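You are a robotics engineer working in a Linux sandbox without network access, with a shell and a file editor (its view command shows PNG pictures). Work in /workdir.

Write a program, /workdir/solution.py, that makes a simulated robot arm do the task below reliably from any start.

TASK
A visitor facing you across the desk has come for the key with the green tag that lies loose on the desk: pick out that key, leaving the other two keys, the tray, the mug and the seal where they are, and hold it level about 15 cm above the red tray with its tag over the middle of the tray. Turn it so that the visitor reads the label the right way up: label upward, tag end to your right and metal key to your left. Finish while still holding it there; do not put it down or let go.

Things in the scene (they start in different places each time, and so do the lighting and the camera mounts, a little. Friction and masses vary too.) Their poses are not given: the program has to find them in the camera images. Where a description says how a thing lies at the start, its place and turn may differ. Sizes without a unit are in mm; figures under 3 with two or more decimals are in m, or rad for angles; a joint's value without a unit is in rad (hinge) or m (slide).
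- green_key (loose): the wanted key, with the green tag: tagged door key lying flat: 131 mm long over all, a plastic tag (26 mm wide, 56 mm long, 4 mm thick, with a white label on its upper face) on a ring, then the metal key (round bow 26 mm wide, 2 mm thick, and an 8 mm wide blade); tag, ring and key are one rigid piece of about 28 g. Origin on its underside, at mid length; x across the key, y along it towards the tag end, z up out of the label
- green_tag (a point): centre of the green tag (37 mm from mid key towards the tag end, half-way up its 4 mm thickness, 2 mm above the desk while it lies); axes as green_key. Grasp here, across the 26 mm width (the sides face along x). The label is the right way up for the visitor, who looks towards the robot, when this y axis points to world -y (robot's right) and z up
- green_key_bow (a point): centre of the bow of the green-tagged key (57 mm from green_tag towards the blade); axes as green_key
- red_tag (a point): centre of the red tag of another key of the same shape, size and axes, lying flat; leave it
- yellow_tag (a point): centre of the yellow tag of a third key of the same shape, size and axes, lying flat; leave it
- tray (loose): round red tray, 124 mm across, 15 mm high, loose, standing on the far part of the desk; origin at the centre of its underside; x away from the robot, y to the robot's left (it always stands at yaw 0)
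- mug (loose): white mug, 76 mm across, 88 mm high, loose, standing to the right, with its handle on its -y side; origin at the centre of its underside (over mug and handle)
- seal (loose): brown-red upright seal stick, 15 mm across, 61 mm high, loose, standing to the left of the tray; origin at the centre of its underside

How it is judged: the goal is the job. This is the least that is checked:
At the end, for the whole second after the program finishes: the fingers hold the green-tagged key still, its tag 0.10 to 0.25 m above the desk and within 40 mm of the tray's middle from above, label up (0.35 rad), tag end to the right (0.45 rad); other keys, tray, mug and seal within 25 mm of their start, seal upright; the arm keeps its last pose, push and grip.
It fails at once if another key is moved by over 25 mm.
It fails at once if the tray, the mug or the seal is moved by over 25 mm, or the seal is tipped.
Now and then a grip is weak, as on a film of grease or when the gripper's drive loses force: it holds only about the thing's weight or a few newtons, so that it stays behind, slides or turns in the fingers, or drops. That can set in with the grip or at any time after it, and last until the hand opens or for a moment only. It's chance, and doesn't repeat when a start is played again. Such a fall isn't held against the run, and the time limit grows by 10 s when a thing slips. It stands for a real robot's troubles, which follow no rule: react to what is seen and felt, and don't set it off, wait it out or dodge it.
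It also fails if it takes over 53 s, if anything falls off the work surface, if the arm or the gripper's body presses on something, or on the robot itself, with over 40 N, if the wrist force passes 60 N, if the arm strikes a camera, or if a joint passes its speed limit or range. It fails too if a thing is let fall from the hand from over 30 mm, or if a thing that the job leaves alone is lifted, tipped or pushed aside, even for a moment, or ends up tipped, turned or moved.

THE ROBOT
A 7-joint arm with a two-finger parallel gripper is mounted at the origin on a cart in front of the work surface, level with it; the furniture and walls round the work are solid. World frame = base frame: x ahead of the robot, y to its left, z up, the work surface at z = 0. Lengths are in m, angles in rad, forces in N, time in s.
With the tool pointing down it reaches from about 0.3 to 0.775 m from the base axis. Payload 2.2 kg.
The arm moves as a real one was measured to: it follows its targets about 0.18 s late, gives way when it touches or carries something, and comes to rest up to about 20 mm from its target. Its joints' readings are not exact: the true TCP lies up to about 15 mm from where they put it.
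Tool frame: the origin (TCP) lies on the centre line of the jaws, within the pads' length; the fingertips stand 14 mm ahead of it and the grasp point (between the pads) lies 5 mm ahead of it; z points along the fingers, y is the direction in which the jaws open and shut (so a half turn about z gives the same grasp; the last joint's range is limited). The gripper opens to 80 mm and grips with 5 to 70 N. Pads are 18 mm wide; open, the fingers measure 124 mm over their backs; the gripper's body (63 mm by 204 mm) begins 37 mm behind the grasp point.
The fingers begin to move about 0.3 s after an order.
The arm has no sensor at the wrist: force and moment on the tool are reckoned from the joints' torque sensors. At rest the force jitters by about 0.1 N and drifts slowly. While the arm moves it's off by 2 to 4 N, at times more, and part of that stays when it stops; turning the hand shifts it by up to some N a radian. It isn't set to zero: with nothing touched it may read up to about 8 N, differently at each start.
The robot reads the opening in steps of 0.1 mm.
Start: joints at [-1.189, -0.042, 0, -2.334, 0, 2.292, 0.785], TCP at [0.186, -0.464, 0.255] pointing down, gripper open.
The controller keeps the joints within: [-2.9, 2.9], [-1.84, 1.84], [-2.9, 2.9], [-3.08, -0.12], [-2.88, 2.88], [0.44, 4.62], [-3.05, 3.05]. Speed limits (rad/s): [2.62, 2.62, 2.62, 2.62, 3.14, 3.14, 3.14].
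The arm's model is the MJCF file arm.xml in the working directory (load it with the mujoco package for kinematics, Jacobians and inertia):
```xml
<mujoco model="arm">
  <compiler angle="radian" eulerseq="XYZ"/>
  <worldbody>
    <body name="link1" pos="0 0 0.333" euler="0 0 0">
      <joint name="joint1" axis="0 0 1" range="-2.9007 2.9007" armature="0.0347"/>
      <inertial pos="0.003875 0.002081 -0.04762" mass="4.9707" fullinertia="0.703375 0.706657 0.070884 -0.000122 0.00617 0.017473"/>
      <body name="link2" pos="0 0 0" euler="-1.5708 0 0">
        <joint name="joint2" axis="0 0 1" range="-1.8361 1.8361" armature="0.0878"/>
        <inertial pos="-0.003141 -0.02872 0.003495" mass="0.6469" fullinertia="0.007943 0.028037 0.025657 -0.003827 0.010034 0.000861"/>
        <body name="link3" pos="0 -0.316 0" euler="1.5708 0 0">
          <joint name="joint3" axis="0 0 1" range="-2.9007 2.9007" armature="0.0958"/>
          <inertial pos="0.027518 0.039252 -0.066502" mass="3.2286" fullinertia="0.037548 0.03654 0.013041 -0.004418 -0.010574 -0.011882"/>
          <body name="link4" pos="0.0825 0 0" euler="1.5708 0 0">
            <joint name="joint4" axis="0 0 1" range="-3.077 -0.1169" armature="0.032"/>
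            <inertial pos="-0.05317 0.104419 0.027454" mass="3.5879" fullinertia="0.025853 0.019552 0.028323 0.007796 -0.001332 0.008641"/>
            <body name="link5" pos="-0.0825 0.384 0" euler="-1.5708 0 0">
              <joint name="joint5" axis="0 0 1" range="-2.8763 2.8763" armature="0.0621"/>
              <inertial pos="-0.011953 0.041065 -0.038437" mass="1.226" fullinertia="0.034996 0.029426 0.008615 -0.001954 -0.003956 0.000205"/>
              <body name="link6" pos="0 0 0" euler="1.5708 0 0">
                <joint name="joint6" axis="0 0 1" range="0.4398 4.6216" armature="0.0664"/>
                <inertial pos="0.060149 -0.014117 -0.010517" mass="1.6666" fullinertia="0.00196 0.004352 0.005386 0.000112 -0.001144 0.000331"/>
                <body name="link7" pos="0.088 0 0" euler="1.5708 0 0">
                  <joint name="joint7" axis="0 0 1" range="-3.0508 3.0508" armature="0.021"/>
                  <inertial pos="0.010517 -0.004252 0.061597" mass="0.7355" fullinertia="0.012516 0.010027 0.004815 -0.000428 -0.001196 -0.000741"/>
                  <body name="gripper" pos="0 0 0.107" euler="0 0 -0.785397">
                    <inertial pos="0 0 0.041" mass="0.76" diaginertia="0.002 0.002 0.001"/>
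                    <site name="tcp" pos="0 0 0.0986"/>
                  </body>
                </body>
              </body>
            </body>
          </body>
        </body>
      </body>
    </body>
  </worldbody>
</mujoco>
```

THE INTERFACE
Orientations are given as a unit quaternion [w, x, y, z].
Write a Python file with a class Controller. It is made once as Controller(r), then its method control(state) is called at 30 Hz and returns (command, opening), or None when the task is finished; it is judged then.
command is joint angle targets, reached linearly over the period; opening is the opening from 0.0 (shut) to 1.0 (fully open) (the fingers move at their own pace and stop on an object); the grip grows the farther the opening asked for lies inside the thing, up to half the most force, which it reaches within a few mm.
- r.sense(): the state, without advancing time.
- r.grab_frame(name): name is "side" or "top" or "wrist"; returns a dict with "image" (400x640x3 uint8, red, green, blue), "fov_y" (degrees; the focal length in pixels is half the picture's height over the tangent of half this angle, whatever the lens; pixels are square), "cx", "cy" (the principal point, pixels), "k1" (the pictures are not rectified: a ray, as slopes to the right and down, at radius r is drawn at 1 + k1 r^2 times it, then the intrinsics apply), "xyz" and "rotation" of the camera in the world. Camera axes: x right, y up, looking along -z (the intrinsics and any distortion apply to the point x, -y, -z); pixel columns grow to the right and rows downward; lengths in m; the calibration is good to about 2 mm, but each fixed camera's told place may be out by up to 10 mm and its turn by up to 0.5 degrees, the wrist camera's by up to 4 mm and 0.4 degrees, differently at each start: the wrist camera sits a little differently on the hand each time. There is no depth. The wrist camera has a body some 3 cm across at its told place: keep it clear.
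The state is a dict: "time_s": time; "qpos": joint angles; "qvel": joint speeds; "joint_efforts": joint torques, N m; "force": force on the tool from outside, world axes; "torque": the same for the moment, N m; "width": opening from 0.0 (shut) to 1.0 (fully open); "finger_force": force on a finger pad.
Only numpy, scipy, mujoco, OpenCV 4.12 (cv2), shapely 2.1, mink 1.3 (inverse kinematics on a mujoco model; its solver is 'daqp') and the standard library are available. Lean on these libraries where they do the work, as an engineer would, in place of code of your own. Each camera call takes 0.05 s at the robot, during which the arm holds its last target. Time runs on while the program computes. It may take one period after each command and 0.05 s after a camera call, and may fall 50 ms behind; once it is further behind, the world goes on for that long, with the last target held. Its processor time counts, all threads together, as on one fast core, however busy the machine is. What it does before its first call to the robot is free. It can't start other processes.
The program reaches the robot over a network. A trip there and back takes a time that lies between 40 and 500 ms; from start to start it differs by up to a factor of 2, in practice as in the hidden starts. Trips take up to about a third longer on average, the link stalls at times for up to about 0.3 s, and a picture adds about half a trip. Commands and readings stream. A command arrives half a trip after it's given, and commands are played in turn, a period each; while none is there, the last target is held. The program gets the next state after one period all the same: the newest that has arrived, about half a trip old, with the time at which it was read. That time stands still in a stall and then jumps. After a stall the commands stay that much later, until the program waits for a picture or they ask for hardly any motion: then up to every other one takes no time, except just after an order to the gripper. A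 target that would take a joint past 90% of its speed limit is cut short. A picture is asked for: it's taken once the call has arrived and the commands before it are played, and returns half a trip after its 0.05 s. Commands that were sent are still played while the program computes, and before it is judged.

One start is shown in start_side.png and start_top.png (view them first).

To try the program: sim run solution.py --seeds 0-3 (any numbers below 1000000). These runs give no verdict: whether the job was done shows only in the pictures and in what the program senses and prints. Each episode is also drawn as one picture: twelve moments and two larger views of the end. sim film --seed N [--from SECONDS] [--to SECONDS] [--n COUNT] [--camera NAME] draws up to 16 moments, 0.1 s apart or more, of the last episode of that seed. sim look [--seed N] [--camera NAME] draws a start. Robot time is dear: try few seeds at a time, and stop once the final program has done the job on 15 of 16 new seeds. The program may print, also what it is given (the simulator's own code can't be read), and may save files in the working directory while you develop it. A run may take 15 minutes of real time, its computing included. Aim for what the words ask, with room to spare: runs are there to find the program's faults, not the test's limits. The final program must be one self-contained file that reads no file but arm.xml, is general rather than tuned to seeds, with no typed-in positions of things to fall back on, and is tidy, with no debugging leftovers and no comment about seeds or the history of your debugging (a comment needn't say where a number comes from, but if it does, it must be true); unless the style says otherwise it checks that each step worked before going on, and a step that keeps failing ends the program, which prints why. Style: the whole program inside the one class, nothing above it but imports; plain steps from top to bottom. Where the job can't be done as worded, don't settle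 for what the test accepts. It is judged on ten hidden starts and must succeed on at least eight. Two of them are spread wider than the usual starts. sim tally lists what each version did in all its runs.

View /workdir/start_side.png

View /workdir/start_top.png

```bash
cd /workdir; ls -la; sim --help; sim run --help; sim look --help; sim film --help; nproc
```

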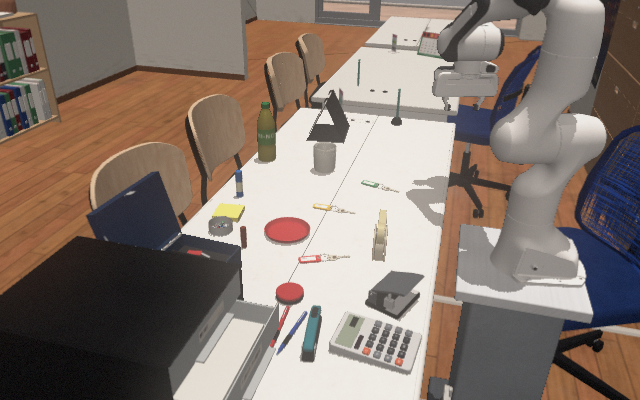

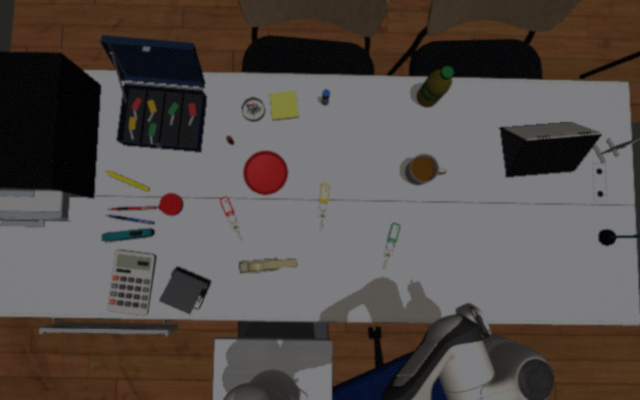

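```text
total 704
drwxr-xr-x  3 agent agent   4096 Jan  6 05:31 .
drwxr-xr-x 23 root  root    4096 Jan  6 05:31 ..
-rw-r--r--  1 agent agent   2541 Jan  1  1970 arm.xml
drwxr-xr-x  2 agent agent   4096 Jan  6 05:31 pics
-rw-r--r--  1 agent agent 393001 Jan  1  1970 start_side.png
-rw-r--r--  1 agent agent 308517 Jan  1  1970 start_top.png
usage: sim [-h] {run,look,film,tally} ...

positional arguments:
  {run,look,film,tally}

options:
  -h, --help            show this help message and exit
usage: sim run [-h] [--seeds SEEDS] [--film] program

positional arguments:
  program

options:
  -h, --help     show this help message and exit
  --seeds SEEDS
  --film
usage: sim look [-h] [--seed SEED] [--camera CAMERA]

options:
  -h, --help       show this help message and exit
  --seed SEED
  --camera CAMERA
usage: sim film [-h] [--seed SEED] [--from START] [--to STOP] [--n N]
                [--camera CAMERA]

options:
  -h, --help       show this help message and exit
  --seed SEED
  --from START
  --to STOP
  --n N
  --camera CAMERA
4
```

```bash
cd /workdir; for s in 1 2 3 4 5 6; do sim look --seed $s --camera top; done; sim look --seed 1 --camera wrist; sim look --seed 1; ls pics; sim tally
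```

```text
picture: /workdir/pics/look_1.png
picture: /workdir/pics/look_2.png
picture: /workdir/pics/look_3.png
picture: /workdir/pics/look_4.png
picture: /workdir/pics/look_5.png
picture: /workdir/pics/look_6.png
picture: /workdir/pics/look_7.png
picture: /workdir/pics/look_8.png
look_1.png
look_2.png
look_3.png
look_4.png
look_5.png
look_6.png
look_7.png
look_8.png
no runs yet
```

```bash
cd /workdir; python -c "
import cv2,numpy as np
im=[cv2.imread(f'pics/look_{i}.png') for i in range(1,9)]
print([i.shape for i in im])
cv2.imwrite('m.png',np.vstack([np.hstack(im[i:i+2]) for i in (0,2,4)]))
"
```

View /workdir/m.png

View /workdir/pics/look_7.png

View /workdir/pics/look_8.png

```text
[(400, 640, 3), (400, 640, 3), (400, 640, 3), (400, 640, 3), (400, 640, 3), (400, 640, 3), (400, 640, 3), (400, 640, 3)]
```

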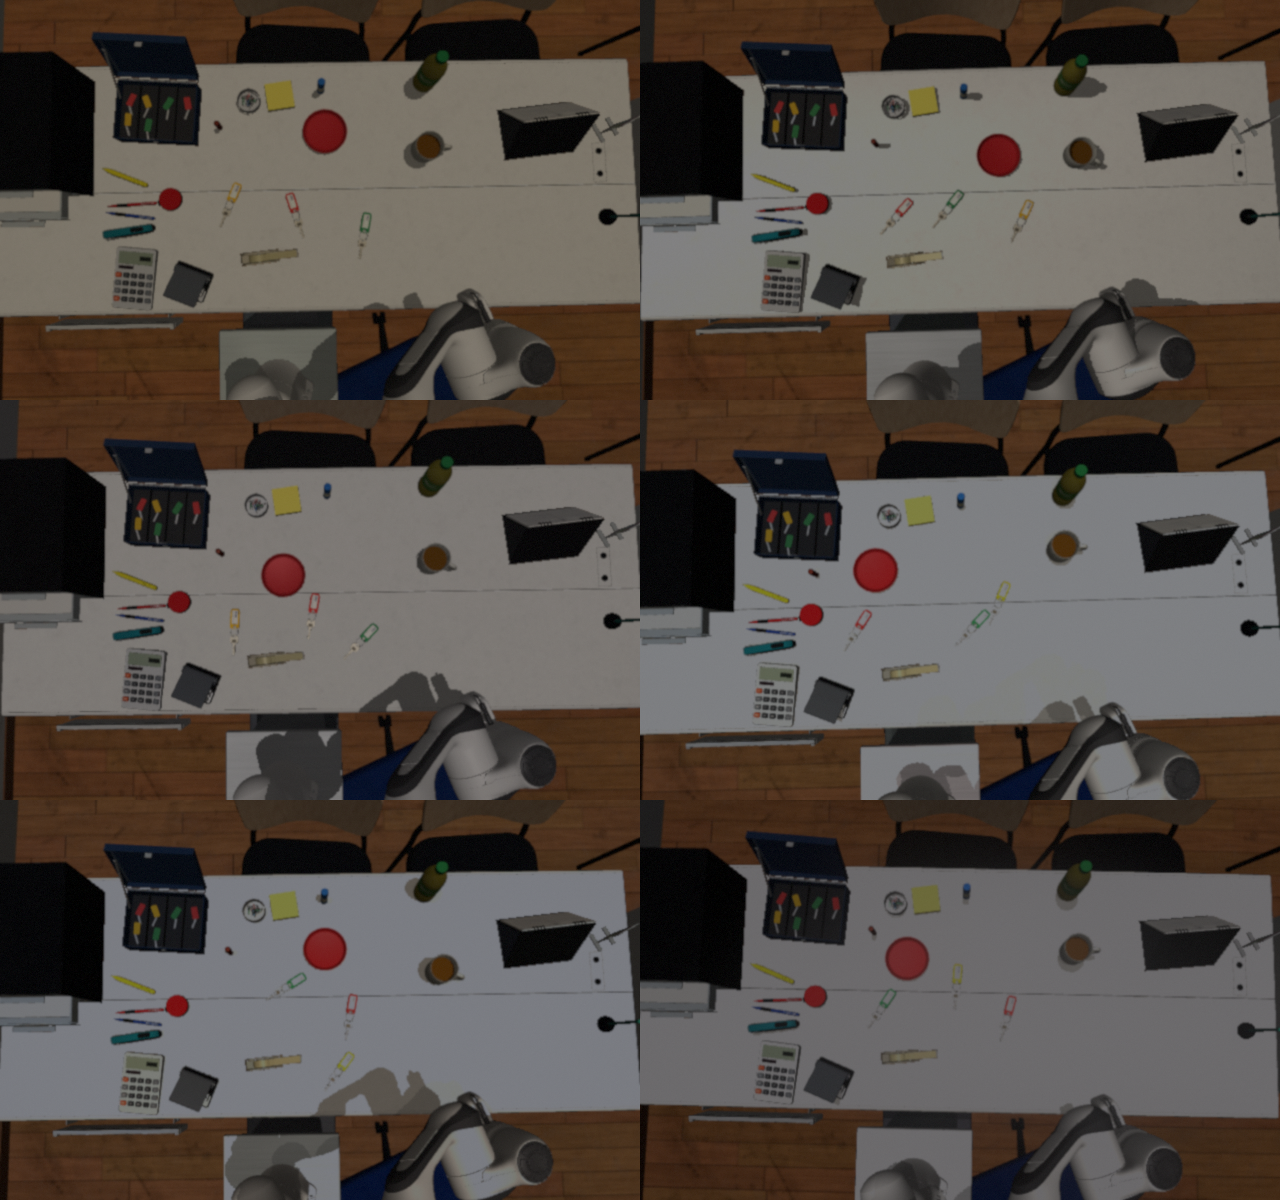

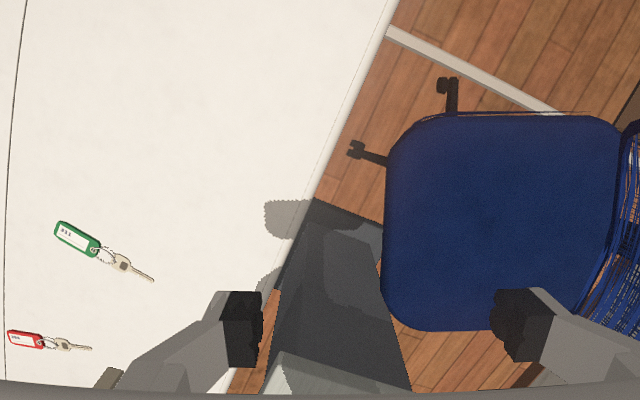

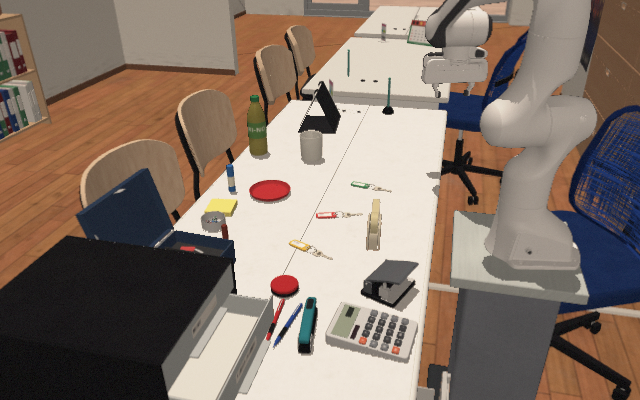

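```bash
cd /workdir; mkdir -p data; cat > probe.py <<'E'
import numpy as np, mujoco, pickle, time
from scipy.spatial.transform import Rotation as Rot
class Controller:
    def __init__(s,r):
        s.r=r; s.m=mujoco.MjModel.from_xml_path('arm.xml'); s.d=mujoco.MjData(s.m); s.log=[]; s.fr=[]; s.g=s.run(); s.op=1.0
    def fk(s,q):
        s.d.qpos[:]=q; mujoco.mj_kinematics(s.m,s.d); mujoco.mj_comPos(s.m,s.d); return s.d.site_xpos[0].copy(), s.d.site_xmat[0].reshape(3,3).copy()
    def ik(s,p,yaw,q):
        R=Rot.from_euler('z',yaw).as_matrix()@np.diag([1,-1,-1]); q=q.copy()
        for i in range(20):
            a,B=s.fk(q); e=np.r_[p-a,Rot.from_matrix(R@B.T).as_rotvec()]
            if np.abs(e).max()<1e-6:break
            J=np.zeros((6,7)); mujoco.mj_jacSite(s.m,s.d,J[:3],J[3:],0); J[:,2]=0
            q+=np.linalg.lstsq(J,e,rcond=None)[0]
        return q
    def control(s,st):
        s.st=st
        try: next(s.g)
        except StopIteration:
            pickle.dump((s.log,s.fr),open('data/probe.pkl','wb')); return None
        s.log.append(dict(st,cmd=s.q.copy(),op=s.op,p=s.p.copy()))
        return s.q,s.op
    def move(s,p,yaw,T):
        p0,y0=s.p.copy(),s.yaw; n=int(T*30)
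        for i in range(1,n+1):
            u=i/n; u=u*u*(3-2*u); s.p=p0+(np.array(p)-p0)*u; s.yaw=y0+(yaw-y0)*u; s.q=s.ik(s.p,s.yaw,s.q); yield
    def wait(s,T):
        for i in range(int(T*30)): yield
    def shot(s,n):
        t=s.r.sense()['time_s']; f=s.r.grab_frame(n); st=s.r.sense(); s.fr.append((n,f,st)); print(n,t,st['time_s'],{k:v for k,v in f.items() if k!='image'} if len(s.fr)<4 else '')
    def run(s):
        s.q=np.array(s.st['qpos']); s.p,R=s.fk(s.q); s.yaw=np.arctan2(R[1,0],R[0,0])
        for n in('top','side','wrist'): s.shot(n)
        yield from s.move([.48,-.05,.25],0,2.2); yield from s.wait(1.2); s.shot('wrist')
        yield from s.move([.44,-.22,.10],0,1.5); yield from s.wait(1.2); s.shot('wrist')
        s.op=.55
        yield from s.move([.44,-.22,.10],-1.57,1.5); yield from s.wait(1.2); s.shot('wrist')
        s.op=.32
        yield from s.move([.40,-.36,.05],0,1.5); yield from s.wait(1.2); s.shot('wrist')
        f0=s.st['force'][2]
        while s.p[2]>-.02 and s.st['force'][2]-f0<10:
            s.p[2]-=.015/30; s.q=s.ik(s.p,s.yaw,s.q); yield
        yield from s.wait(1); s.shot('wrist'); s.shot('side')
        yield from s.move([.40,-.36,.05],0,2.5); s.op=0; yield from s.wait(1.2); s.shot('wrist')
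E
sim run probe.py --seeds 1
```

```text
seed 1: ran (24.02 s)
  peaks (forces smoothed over 0.04 s; joint_speed as a share of its limit): {'wrist_N': 16.77, 'joint_speed': 0.58}
  printed:
    top 0.0 0.225 {'fov_y': 44.66005517348226, 'cx': 312.2101072757107, 'cy': 199.01362996792662, 'k1': -0.014316486259249373, 'xyz': array([ 0.40967372, -0.08421454,  1.34082807]), 'rotation': array([-0.69997139, -0.02173285,  0.02406505,  0.71343438])}
    side 0.225 0.5167 {'fov_y': 41.8349353488461, 'cx': 326.4693361299388, 'cy': 195.37479747624974, 'k1': -0.010294379047755986, 'xyz': array([0.19861482, 1.16788977, 0.74103354]), 'rotation': array([-0.09806774, -0.06154329,  0.50783401,  0.85363913])}
    wrist 0.5167 0.825 {'fov_y': 64.05284772931175, 'cx': 315.9199236491926, 'cy': 199.14190534423835, 'k1': -0.0653076906188944, 'xyz': array([ 0.23433345, -0.51727036,  0.33284822]), 'rotation': array([-0.18670365,  0.03046489, -0.16017612,  0.96879164])}
    wrist 4.225 4.5583 
    wrist 7.2583 7.5833 
    wrist 10.2917 10.6083 
    wrist 13.3 13.625 
    wrist 18.0 18.3083 
    side 18.3083 18.6083 
    wrist 22.3083 22.6333 
seed 1 drawn, picture: /workdir/pics/film_1_1.png
1 run
```

```bash
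cd /workdir; cat > an.py <<'E'
import pickle,numpy as np,cv2
from probe import *
np.set_printoptions(precision=4,suppress=True,linewidth=170)
log,fr=pickle.load(open('data/probe.pkl','rb')); c=Controller(None)
W=[]
for n,f,st in fr:
    if n=='wrist':
        p,R=c.fk(st['qpos']); Rc=Rot.from_quat(f['rotation'],scalar_first=True).as_matrix()
        print(p,R.T@(f['xyz']-p),(R.T@Rc).ravel(),st['width']); W.append(f['image'][...,::-1])
cv2.imwrite('m.png',np.vstack([np.hstack(W[i:i+2]) for i in (1,3,5)]))
for l in log[::6]:
    p,R=c.fk(l['qpos']); print('%.2f'%l['time_s'],l['p'],(p-l['p'])*1000,R[:2,2],np.array(l['force']).round(1),'%.3f %.1f'%(l['width'],l['finger_force']))
E
python an.py
```

View /workdir/m.png

View /workdir/pics/film_1_1.png

```text
[ 0.1858 -0.4628  0.2534] [ 0.0684 -0.0247 -0.0797] [-0.0012  0.9479  0.3186  1.      0.0009  0.0011  0.0008  0.3186 -0.9479] 0.9994285714285713
[ 0.4734 -0.0466  0.2455] [ 0.0684 -0.0247 -0.0797] [-0.0011  0.9479  0.3186  1.      0.0008  0.0011  0.0008  0.3186 -0.9479] 0.9994285714285713
[ 0.4344 -0.214   0.0981] [ 0.0684 -0.0247 -0.0797] [-0.0011  0.9479  0.3186  1.      0.0008  0.0011  0.0008  0.3186 -0.9479] 0.9994285714285713
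[ 0.4344 -0.2141  0.0981] [ 0.0684 -0.0247 -0.0797] [-0.0011  0.9479  0.3186  1.      0.0008  0.0011  0.0008  0.3186 -0.9479] 0.5502857142857143
[ 0.3953 -0.3531  0.0491] [ 0.0684 -0.0247 -0.0797] [-0.0011  0.9479  0.3186  1.      0.0008  0.0011  0.0008  0.3186 -0.9479] 0.32057142857142856
[ 0.3949 -0.3528  0.0196] [ 0.0684 -0.0247 -0.0797] [-0.0011  0.9479  0.3186  1.      0.0008  0.0011  0.0008  0.3186 -0.9479] 0.31885714285714284
[ 0.4025 -0.3595  0.0406] [ 0.0684 -0.0247 -0.0797] [-0.0011  0.9479  0.3186  1.      0.0008  0.0011  0.0008  0.3186 -0.9479] 0.005142857142857143
0.00 [ 0.186  -0.4625  0.2534] [-0.2006 -0.2814  0.0023] [-0.0012  0.0031] [-0.1 -2.4 -0.7] 0.999 0.0
1.02 [ 0.195  -0.4498  0.2533] [ -9.2158 -12.9401   0.1093] [-0.0012  0.0031] [-0.3 -2.3 -0.8] 0.999 0.0
1.23 [ 0.2155 -0.421   0.253 ] [-29.747  -40.4905  -0.8953] [-0.0023  0.0058] [-0.6 -2.6 -0.1] 0.999 0.0
1.43 [ 0.2449 -0.3798  0.2527] [-48.6623 -71.5293  -5.3936] [-0.0071  0.0164] [-0.3 -2.5 -0.4] 0.999 0.0
1.63 [ 0.2805 -0.3299  0.2523] [-59.2187 -94.4034  -8.0398] [-0.0121  0.0232] [ 0.5 -1.7 -0.8] 0.999 0.0
1.82 [ 0.3195 -0.2751  0.2518] [ -70.5884 -112.7233   -6.6808] [-0.0146  0.0226] [-0.5 -1.7 -0.8] 0.999 0.0
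2.02 [ 0.3595 -0.219   0.2514] [ -75.8847 -119.8286   -5.4619] [-0.0172  0.0203] [ 1.7 -0.6 -0.5] 0.999 0.0
2.23 [ 0.3977 -0.1654  0.2509] [ -74.8134 -115.8576   -4.7606] [-0.0188  0.0158] [ 2.8  0.7 -0.8] 0.999 0.0
2.42 [ 0.4315 -0.118   0.2506] [ -71.9105 -107.1828   -4.2035] [-0.0183  0.0107] [ 2.1  1.5 -0.5] 0.999 0.0
2.62 [ 0.4582 -0.0806  0.2502] [-65.3639 -84.8872  -3.0885] [-0.0114  0.004 ] [ 2.4  2.8 -1. ] 0.999 0.0
2.82 [ 0.4752 -0.0567  0.2501] [-57.0081 -60.3734  -0.7408] [-0.0033  0.0002] [ 1.8  3.2 -0.9] 0.999 0.0
3.00 [ 0.48 -0.05  0.25] [-38.1691 -32.036   -0.1132] [-0.0001 -0.0005] [ 1.4  3.1 -0.6] 0.999 0.0
3.22 [ 0.48 -0.05  0.25] [-16.7037  -4.9741  -2.3145] [-0.001  -0.0003] [ 2.8  4.3 -0.4] 0.999 0.0
3.42 [ 0.48 -0.05  0.25] [-7.7128  3.4741 -4.3898] [-0.0028 -0.    ] [ 1.7  4.5 -0.5] 0.999 0.0
3.62 [ 0.48 -0.05  0.25] [-6.6791  3.3729 -4.5341] [-0.0028 -0.    ] [ 1.9  4.1 -0.7] 0.999 0.0
3.83 [ 0.48 -0.05  0.25] [-6.5911  3.3676 -4.4448] [-0.0025 -0.    ] [ 1.7  4.2 -0.8] 0.999 0.0
4.03 [ 0.48 -0.05  0.25] [-6.5899  3.3802 -4.4448] [-0.0026 -0.    ] [ 1.4  4.1 -0.7] 0.999 0.0
4.22 [ 0.4799 -0.0502  0.2498] [-6.5322  3.6375 -4.231 ] [-0.0026 -0.    ] [ 1.7  4.4 -0.9] 0.999 0.0
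4.76 [ 0.4774 -0.0611  0.2402] [-3.9943 14.4425  5.3046] [-0.0026 -0.    ] [ 1.8  4.3 -0.9] 0.999 0.0
4.95 [ 0.4719 -0.0844  0.2197] [ 1.4769 37.6931 25.7785] [-0.0027 -0.    ] [ 1.7  4.3 -0.7] 0.999 0.0
5.16 [ 0.4646 -0.1153  0.1924] [ 8.5936 60.6797 47.9163] [-0.006   0.0006] [2.2 5.3 0.8] 0.999 0.0
5.35 [ 0.4567 -0.1491  0.1626] [14.2015 70.7475 59.723 ] [-0.0055  0.0009] [2.2 4.1 0.3] 0.999 0.0
5.56 [ 0.4492 -0.1809  0.1345] [14.1373 68.4832 58.1622] [-0.0061  0.0015] [ 2.6  3.8 -0.3] 0.999 0.0
5.76 [ 0.4433 -0.2058  0.1125] [11.5737 59.3916 50.2348] [-0.0063  0.0018] [ 2.   3.4 -0. ] 0.999 0.0
5.97 [ 0.4402 -0.219   0.1009] [ 4.6912 40.6055 32.2172] [-0.0068  0.0021] [ 0.8  3.8 -0.6] 0.999 0.0
6.16 [ 0.44 -0.22  0.1 ] [-4.1766 20.2521 11.3133] [-0.0084  0.003 ] [ 1.3  3.7 -1.5] 0.999 0.0
6.33 [ 0.44 -0.22  0.1 ] [-7.1841  9.0479  0.2644] [-0.01    0.0038] [ 0.4  4.1 -1.3] 0.999 0.0
6.56 [ 0.44 -0.22  0.1 ] [-6.2173  6.331  -2.3441] [-0.0103  0.004 ] [ 1.3  4.3 -0.7] 0.999 0.0
6.77 [ 0.44 -0.22  0.1 ] [-5.5883  6.0107 -1.9016] [-0.0091  0.0034] [ 1.2  4.1 -0.6] 0.999 0.0
6.96 [ 0.44 -0.22  0.1 ] [-5.5849  6.0169 -1.8988] [-0.0091  0.0034] [ 1.2  4.4 -0.7] 0.999 0.0
7.16 [ 0.44 -0.22  0.1 ] [-5.5958  6.0148 -1.9065] [-0.0092  0.0034] [ 1.4  4.3 -0.9] 0.999 0.0
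7.68 [ 0.44 -0.22  0.1 ] [-5.5775  6.0156 -1.8938] [-0.0091  0.0034] [ 1.3  4.1 -0.5] 0.999 0.0
7.88 [ 0.44 -0.22  0.1 ] [-5.5919  6.0266 -1.9056] [-0.0092  0.0034] [ 1.2  4.2 -0.6] 0.999 0.0
8.08 [ 0.44 -0.22  0.1 ] [-5.625   5.9399 -1.903 ] [-0.0091  0.0034] [ 1.2  4.2 -0.3] 0.991 0.0
8.29 [ 0.44 -0.22  0.1 ] [-5.6374  5.9234 -1.9048] [-0.0091  0.0034] [1.3 3.  0.2] 0.765 0.0
8.49 [ 0.44 -0.22  0.1 ] [-5.6348  5.9282 -1.904 ] [-0.0091  0.0034] [ 2.   1.6 -0.3] 0.562 0.0
8.69 [ 0.44 -0.22  0.1 ] [-5.6351  5.9201 -1.8929] [-0.0091  0.0034] [ 1.   0.  -0.7] 0.550 0.0
8.88 [ 0.44 -0.22  0.1 ] [-5.6354  5.929  -1.9054] [-0.0091  0.0034] [ 0.2 -1.   0. ] 0.550 0.0
9.07 [ 0.44 -0.22  0.1 ] [-5.6346  5.9168 -1.9014] [-0.0091  0.0034] [ 0.1 -1.9 -0.9] 0.550 0.0
9.28 [ 0.44 -0.22  0.1 ] [-5.6254  5.9232 -1.8928] [-0.0091  0.0034] [-1.1 -1.9 -0.6] 0.550 0.0
9.47 [ 0.44 -0.22  0.1 ] [-5.6351  5.9238 -1.9024] [-0.0091  0.0034] [-1.2 -2.3 -0.6] 0.550 0.0
9.68 [ 0.44 -0.22  0.1 ] [-5.6316  5.929  -1.9011] [-0.0091  0.0034] [-1.4 -2.2 -0.3] 0.550 0.0
9.88 [ 0.44 -0.22  0.1 ] [-5.6301  5.9189 -1.8913] [-0.0091  0.0034] [-1.5 -2.2 -0.2] 0.550 0.0
10.08 [ 0.44 -0.22  0.1 ] [-5.6293  5.9359 -1.8972] [-0.0091  0.0034] [-1.4 -2.3 -0.1] 0.550 0.0
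10.29 [ 0.4399 -0.2202  0.0999] [-5.5709  6.1384 -1.8274] [-0.0091  0.0034] [-1.3 -2.2 -0.3] 0.550 0.0
10.78 [ 0.4374 -0.2291  0.0967] [-3.0268 15.0295  1.3524] [-0.0091  0.0034] [-1.4 -2.1 -0.4] 0.550 0.0
11.00 [ 0.4319 -0.2483  0.0899] [ 2.3622 34.0505  8.2027] [-0.0091  0.0034] [-1.4 -2.2 -0.3] 0.550 0.0
11.18 [ 0.4246 -0.2738  0.0808] [ 7.3751 54.5319 16.07  ] [-0.0104  0.0042] [-0.6 -1.6 -0.1] 0.465 0.0
11.40 [ 0.4167 -0.3016  0.0709] [ 8.6356 61.9343 20.3033] [-0.0097  0.0042] [ 0.7 -1.7 -0.3] 0.322 0.0
11.60 [ 0.4092 -0.3278  0.0615] [ 7.9418 61.3814 20.7544] [-0.0091  0.0042] [ 1.  -0.4 -1.1] 0.321 0.0
11.81 [ 0.4033 -0.3483  0.0542] [ 5.3098 52.7044 17.6576] [-0.0091  0.0044] [ 1.3 -0.1 -1.3] 0.321 0.0
12.00 [ 0.4002 -0.3592  0.0503] [ 1.5364 38.7853 12.4717] [-0.0092  0.0048] [ 2.8  0.8 -1.1] 0.321 0.0
12.20 [ 0.4  -0.36  0.05] [-3.5118 19.2969  4.9095] [-0.0095  0.0054] [ 2.4  2.8 -0.9] 0.321 0.0
12.40 [ 0.4  -0.36  0.05] [-5.532   8.4924  0.0378] [-0.0095  0.0055] [ 1.9  2.6 -0.2] 0.321 0.0
12.60 [ 0.4  -0.36  0.05] [-4.8579  7.0751 -1.0348] [-0.0093  0.0053] [1.7 3.8 0.8] 0.321 0.0
12.81 [ 0.4  -0.36  0.05] [-4.6799  6.9178 -0.8924] [-0.009  0.005] [1.4 3.9 0.8] 0.321 0.0
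13.00 [ 0.4  -0.36  0.05] [-4.6787  6.9302 -0.8947] [-0.009  0.005] [1.6 3.8 0.8] 0.321 0.0
13.20 [ 0.4  -0.36  0.05] [-4.6835  6.9136 -0.8867] [-0.009  0.005] [1.3 3.6 0.9] 0.321 0.0
13.73 [ 0.4   -0.36   0.048] [-4.6824  6.9216  1.1001] [-0.009  0.005] [1.5 3.9 0.9] 0.321 0.0
13.93 [ 0.4   -0.36   0.045] [-4.6892  6.915   4.1094] [-0.009  0.005] [1.5 4.  0.7] 0.321 0.0
14.12 [ 0.4   -0.36   0.042] [-4.9732  7.1688  6.1281] [-0.0098  0.0058] [1.7 4.1 1. ] 0.321 0.0
14.32 [ 0.4   -0.36   0.039] [-5.2247  7.3995  6.2715] [-0.0101  0.006 ] [1.6 4.  0.9] 0.321 0.0
14.53 [ 0.4   -0.36   0.036] [-5.2738  7.4241  6.0748] [-0.0103  0.0061] [1.2 4.  0.2] 0.321 0.0
14.72 [ 0.4   -0.36   0.033] [-5.2396  7.3858  6.0938] [-0.0103  0.0061] [1.7 4.1 0.4] 0.321 0.0
14.93 [ 0.4  -0.36  0.03] [-5.2253  7.3687  6.1644] [-0.0104  0.0061] [1.4 4.3 0.4] 0.321 0.0
15.12 [ 0.4   -0.36   0.027] [-5.2254  7.3621  6.3269] [-0.0105  0.0061] [1.2 3.6 0.4] 0.321 0.0
15.32 [ 0.4   -0.36   0.024] [-5.217   7.3405  6.2425] [-0.0105  0.0061] [ 1.6  3.6 -0.3] 0.321 0.0
15.53 [ 0.4   -0.36   0.021] [-5.2086  7.3286  6.2745] [-0.0106  0.0061] [ 1.7  3.5 -0.3] 0.321 0.0
15.72 [ 0.4   -0.36   0.018] [-5.2046  7.3144  6.3145] [-0.0106  0.0061] [ 1.4  3.3 -0.5] 0.321 0.0
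15.93 [ 0.4   -0.36   0.015] [-5.1694  7.2792  6.7271] [-0.0108  0.0062] [ 0.9  3.6 -0.6] 0.321 0.0
16.12 [ 0.4   -0.36   0.012] [-5.0764  7.189   7.778 ] [-0.0104  0.0059] [-2.1  5.8  5. ] 0.321 2.3
16.32 [ 0.4   -0.36   0.009] [-5.0789  7.1947 10.7712] [-0.0104  0.0059] [-2.1  5.8  6. ] 0.319 3.2
16.52 [ 0.4   -0.36   0.006] [-5.106   7.2059 13.7381] [-0.0105  0.0059] [-2.3  5.9  6.5] 0.319 3.5
16.73 [ 0.4   -0.36   0.003] [-5.1229  7.2216 16.6905] [-0.0105  0.006 ] [-2.6  6.1  8.3] 0.319 4.3
16.93 [ 0.4  -0.36 -0.  ] [-5.1396  7.2211 19.6354] [-0.0105  0.006 ] [-3.4  6.8 10.4] 0.319 5.4
17.12 [ 0.4    -0.36   -0.0005] [-5.1248  7.2136 20.1091] [-0.0104  0.0059] [-4.2  7.6 12.8] 0.319 6.5
17.32 [ 0.4    -0.36   -0.0005] [-5.1261  7.2273 20.0602] [-0.0104  0.0059] [-5.   8.2 14.6] 0.319 7.5
17.52 [ 0.4    -0.36   -0.0005] [-5.1269  7.2383 20.0533] [-0.0104  0.0059] [-4.8  8.1 14.6] 0.319 7.5
17.72 [ 0.4    -0.36   -0.0005] [-5.1236  7.2184 20.0653] [-0.0104  0.0059] [-4.8  8.1 14.6] 0.319 7.5
17.93 [ 0.4    -0.36   -0.0005] [-5.1308  7.2216 20.0568] [-0.0104  0.0059] [-5.   8.1 14.7] 0.319 7.5
18.74 [ 0.4    -0.36    0.0001] [-5.1267  7.229  19.4124] [-0.0104  0.0059] [-4.9  8.3 14.7] 0.319 7.5
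18.94 [ 0.4    -0.36    0.0024] [-5.1208  7.2286 17.1221] [-0.0104  0.0059] [-4.9  8.  14.7] 0.319 7.5
19.14 [ 0.4    -0.36    0.0061] [-5.1236  7.231  13.4511] [-0.0104  0.0059] [-4.8  8.1 14.8] 0.319 7.5
19.34 [ 0.4    -0.36    0.0108] [-5.1322  7.2273  8.7173] [-0.0104  0.0059] [-4.9  8.1 14.6] 0.319 7.5
19.54 [ 0.4    -0.36    0.0163] [-5.1163  7.2125  3.2624] [-0.0104  0.0058] [-4.9  7.8 14.2] 0.319 7.2
19.74 [ 0.4    -0.36    0.0222] [-5.0844  7.1855 -2.577 ] [-0.0103  0.0057] [-4.5  7.4 11.2] 0.319 5.7
19.93 [ 0.4    -0.36    0.0283] [-5.0394  7.1493 -8.5277] [-0.0101  0.0056] [-3.9  7.1  7.7] 0.319 4.2
20.15 [ 0.4    -0.36    0.0341] [ -4.998    7.0974 -14.272 ] [-0.01    0.0055] [-2.9  5.9  3.5] 0.319 2.0
20.34 [ 0.4    -0.36    0.0395] [ -3.4738   5.7568 -18.48  ] [-0.0071  0.0029] [ 0.7  3.4 -1. ] 0.321 0.0
20.54 [ 0.4    -0.36    0.0441] [ -1.3348   3.8603 -19.5089] [-0.0014 -0.0021] [ 1.5  3.1 -0.8] 0.321 0.0
20.73 [ 0.4    -0.36    0.0475] [  0.5383   2.2167 -18.0603] [ 0.0042 -0.0071] [ 1.3  2.4 -0. ] 0.321 0.0
20.94 [ 0.4    -0.36    0.0496] [  1.4974   1.3764 -15.1755] [ 0.0051 -0.0078] [ 1.3  2.6 -0.6] 0.321 0.0
21.14 [ 0.4  -0.36  0.05] [  2.0959   0.8826 -11.9509] [ 0.0052 -0.0079] [ 1.6  2.1 -0.7] 0.321 0.0
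21.34 [ 0.4  -0.36  0.05] [ 2.4117  0.5859 -9.8494] [ 0.0053 -0.0079] [ 1.8  2.5 -0.8] 0.321 0.0
21.54 [ 0.4  -0.36  0.05] [ 2.4872  0.5125 -9.3484] [ 0.0054 -0.0079] [ 1.9  2.5 -0.6] 0.321 0.0
21.74 [ 0.4  -0.36  0.05] [ 2.4827  0.5225 -9.354 ] [ 0.0053 -0.0079] [ 1.6  2.4 -0.7] 0.195 0.0
21.94 [ 0.4  -0.36  0.05] [ 2.4808  0.5176 -9.3512] [ 0.0053 -0.0079] [ 1.8  2.3 -0.5] 0.009 0.0
22.15 [ 0.4  -0.36  0.05] [ 2.4726  0.5246 -9.3533] [ 0.0053 -0.0079] [ 1.7  2.5 -0.4] 0.005 0.0
```

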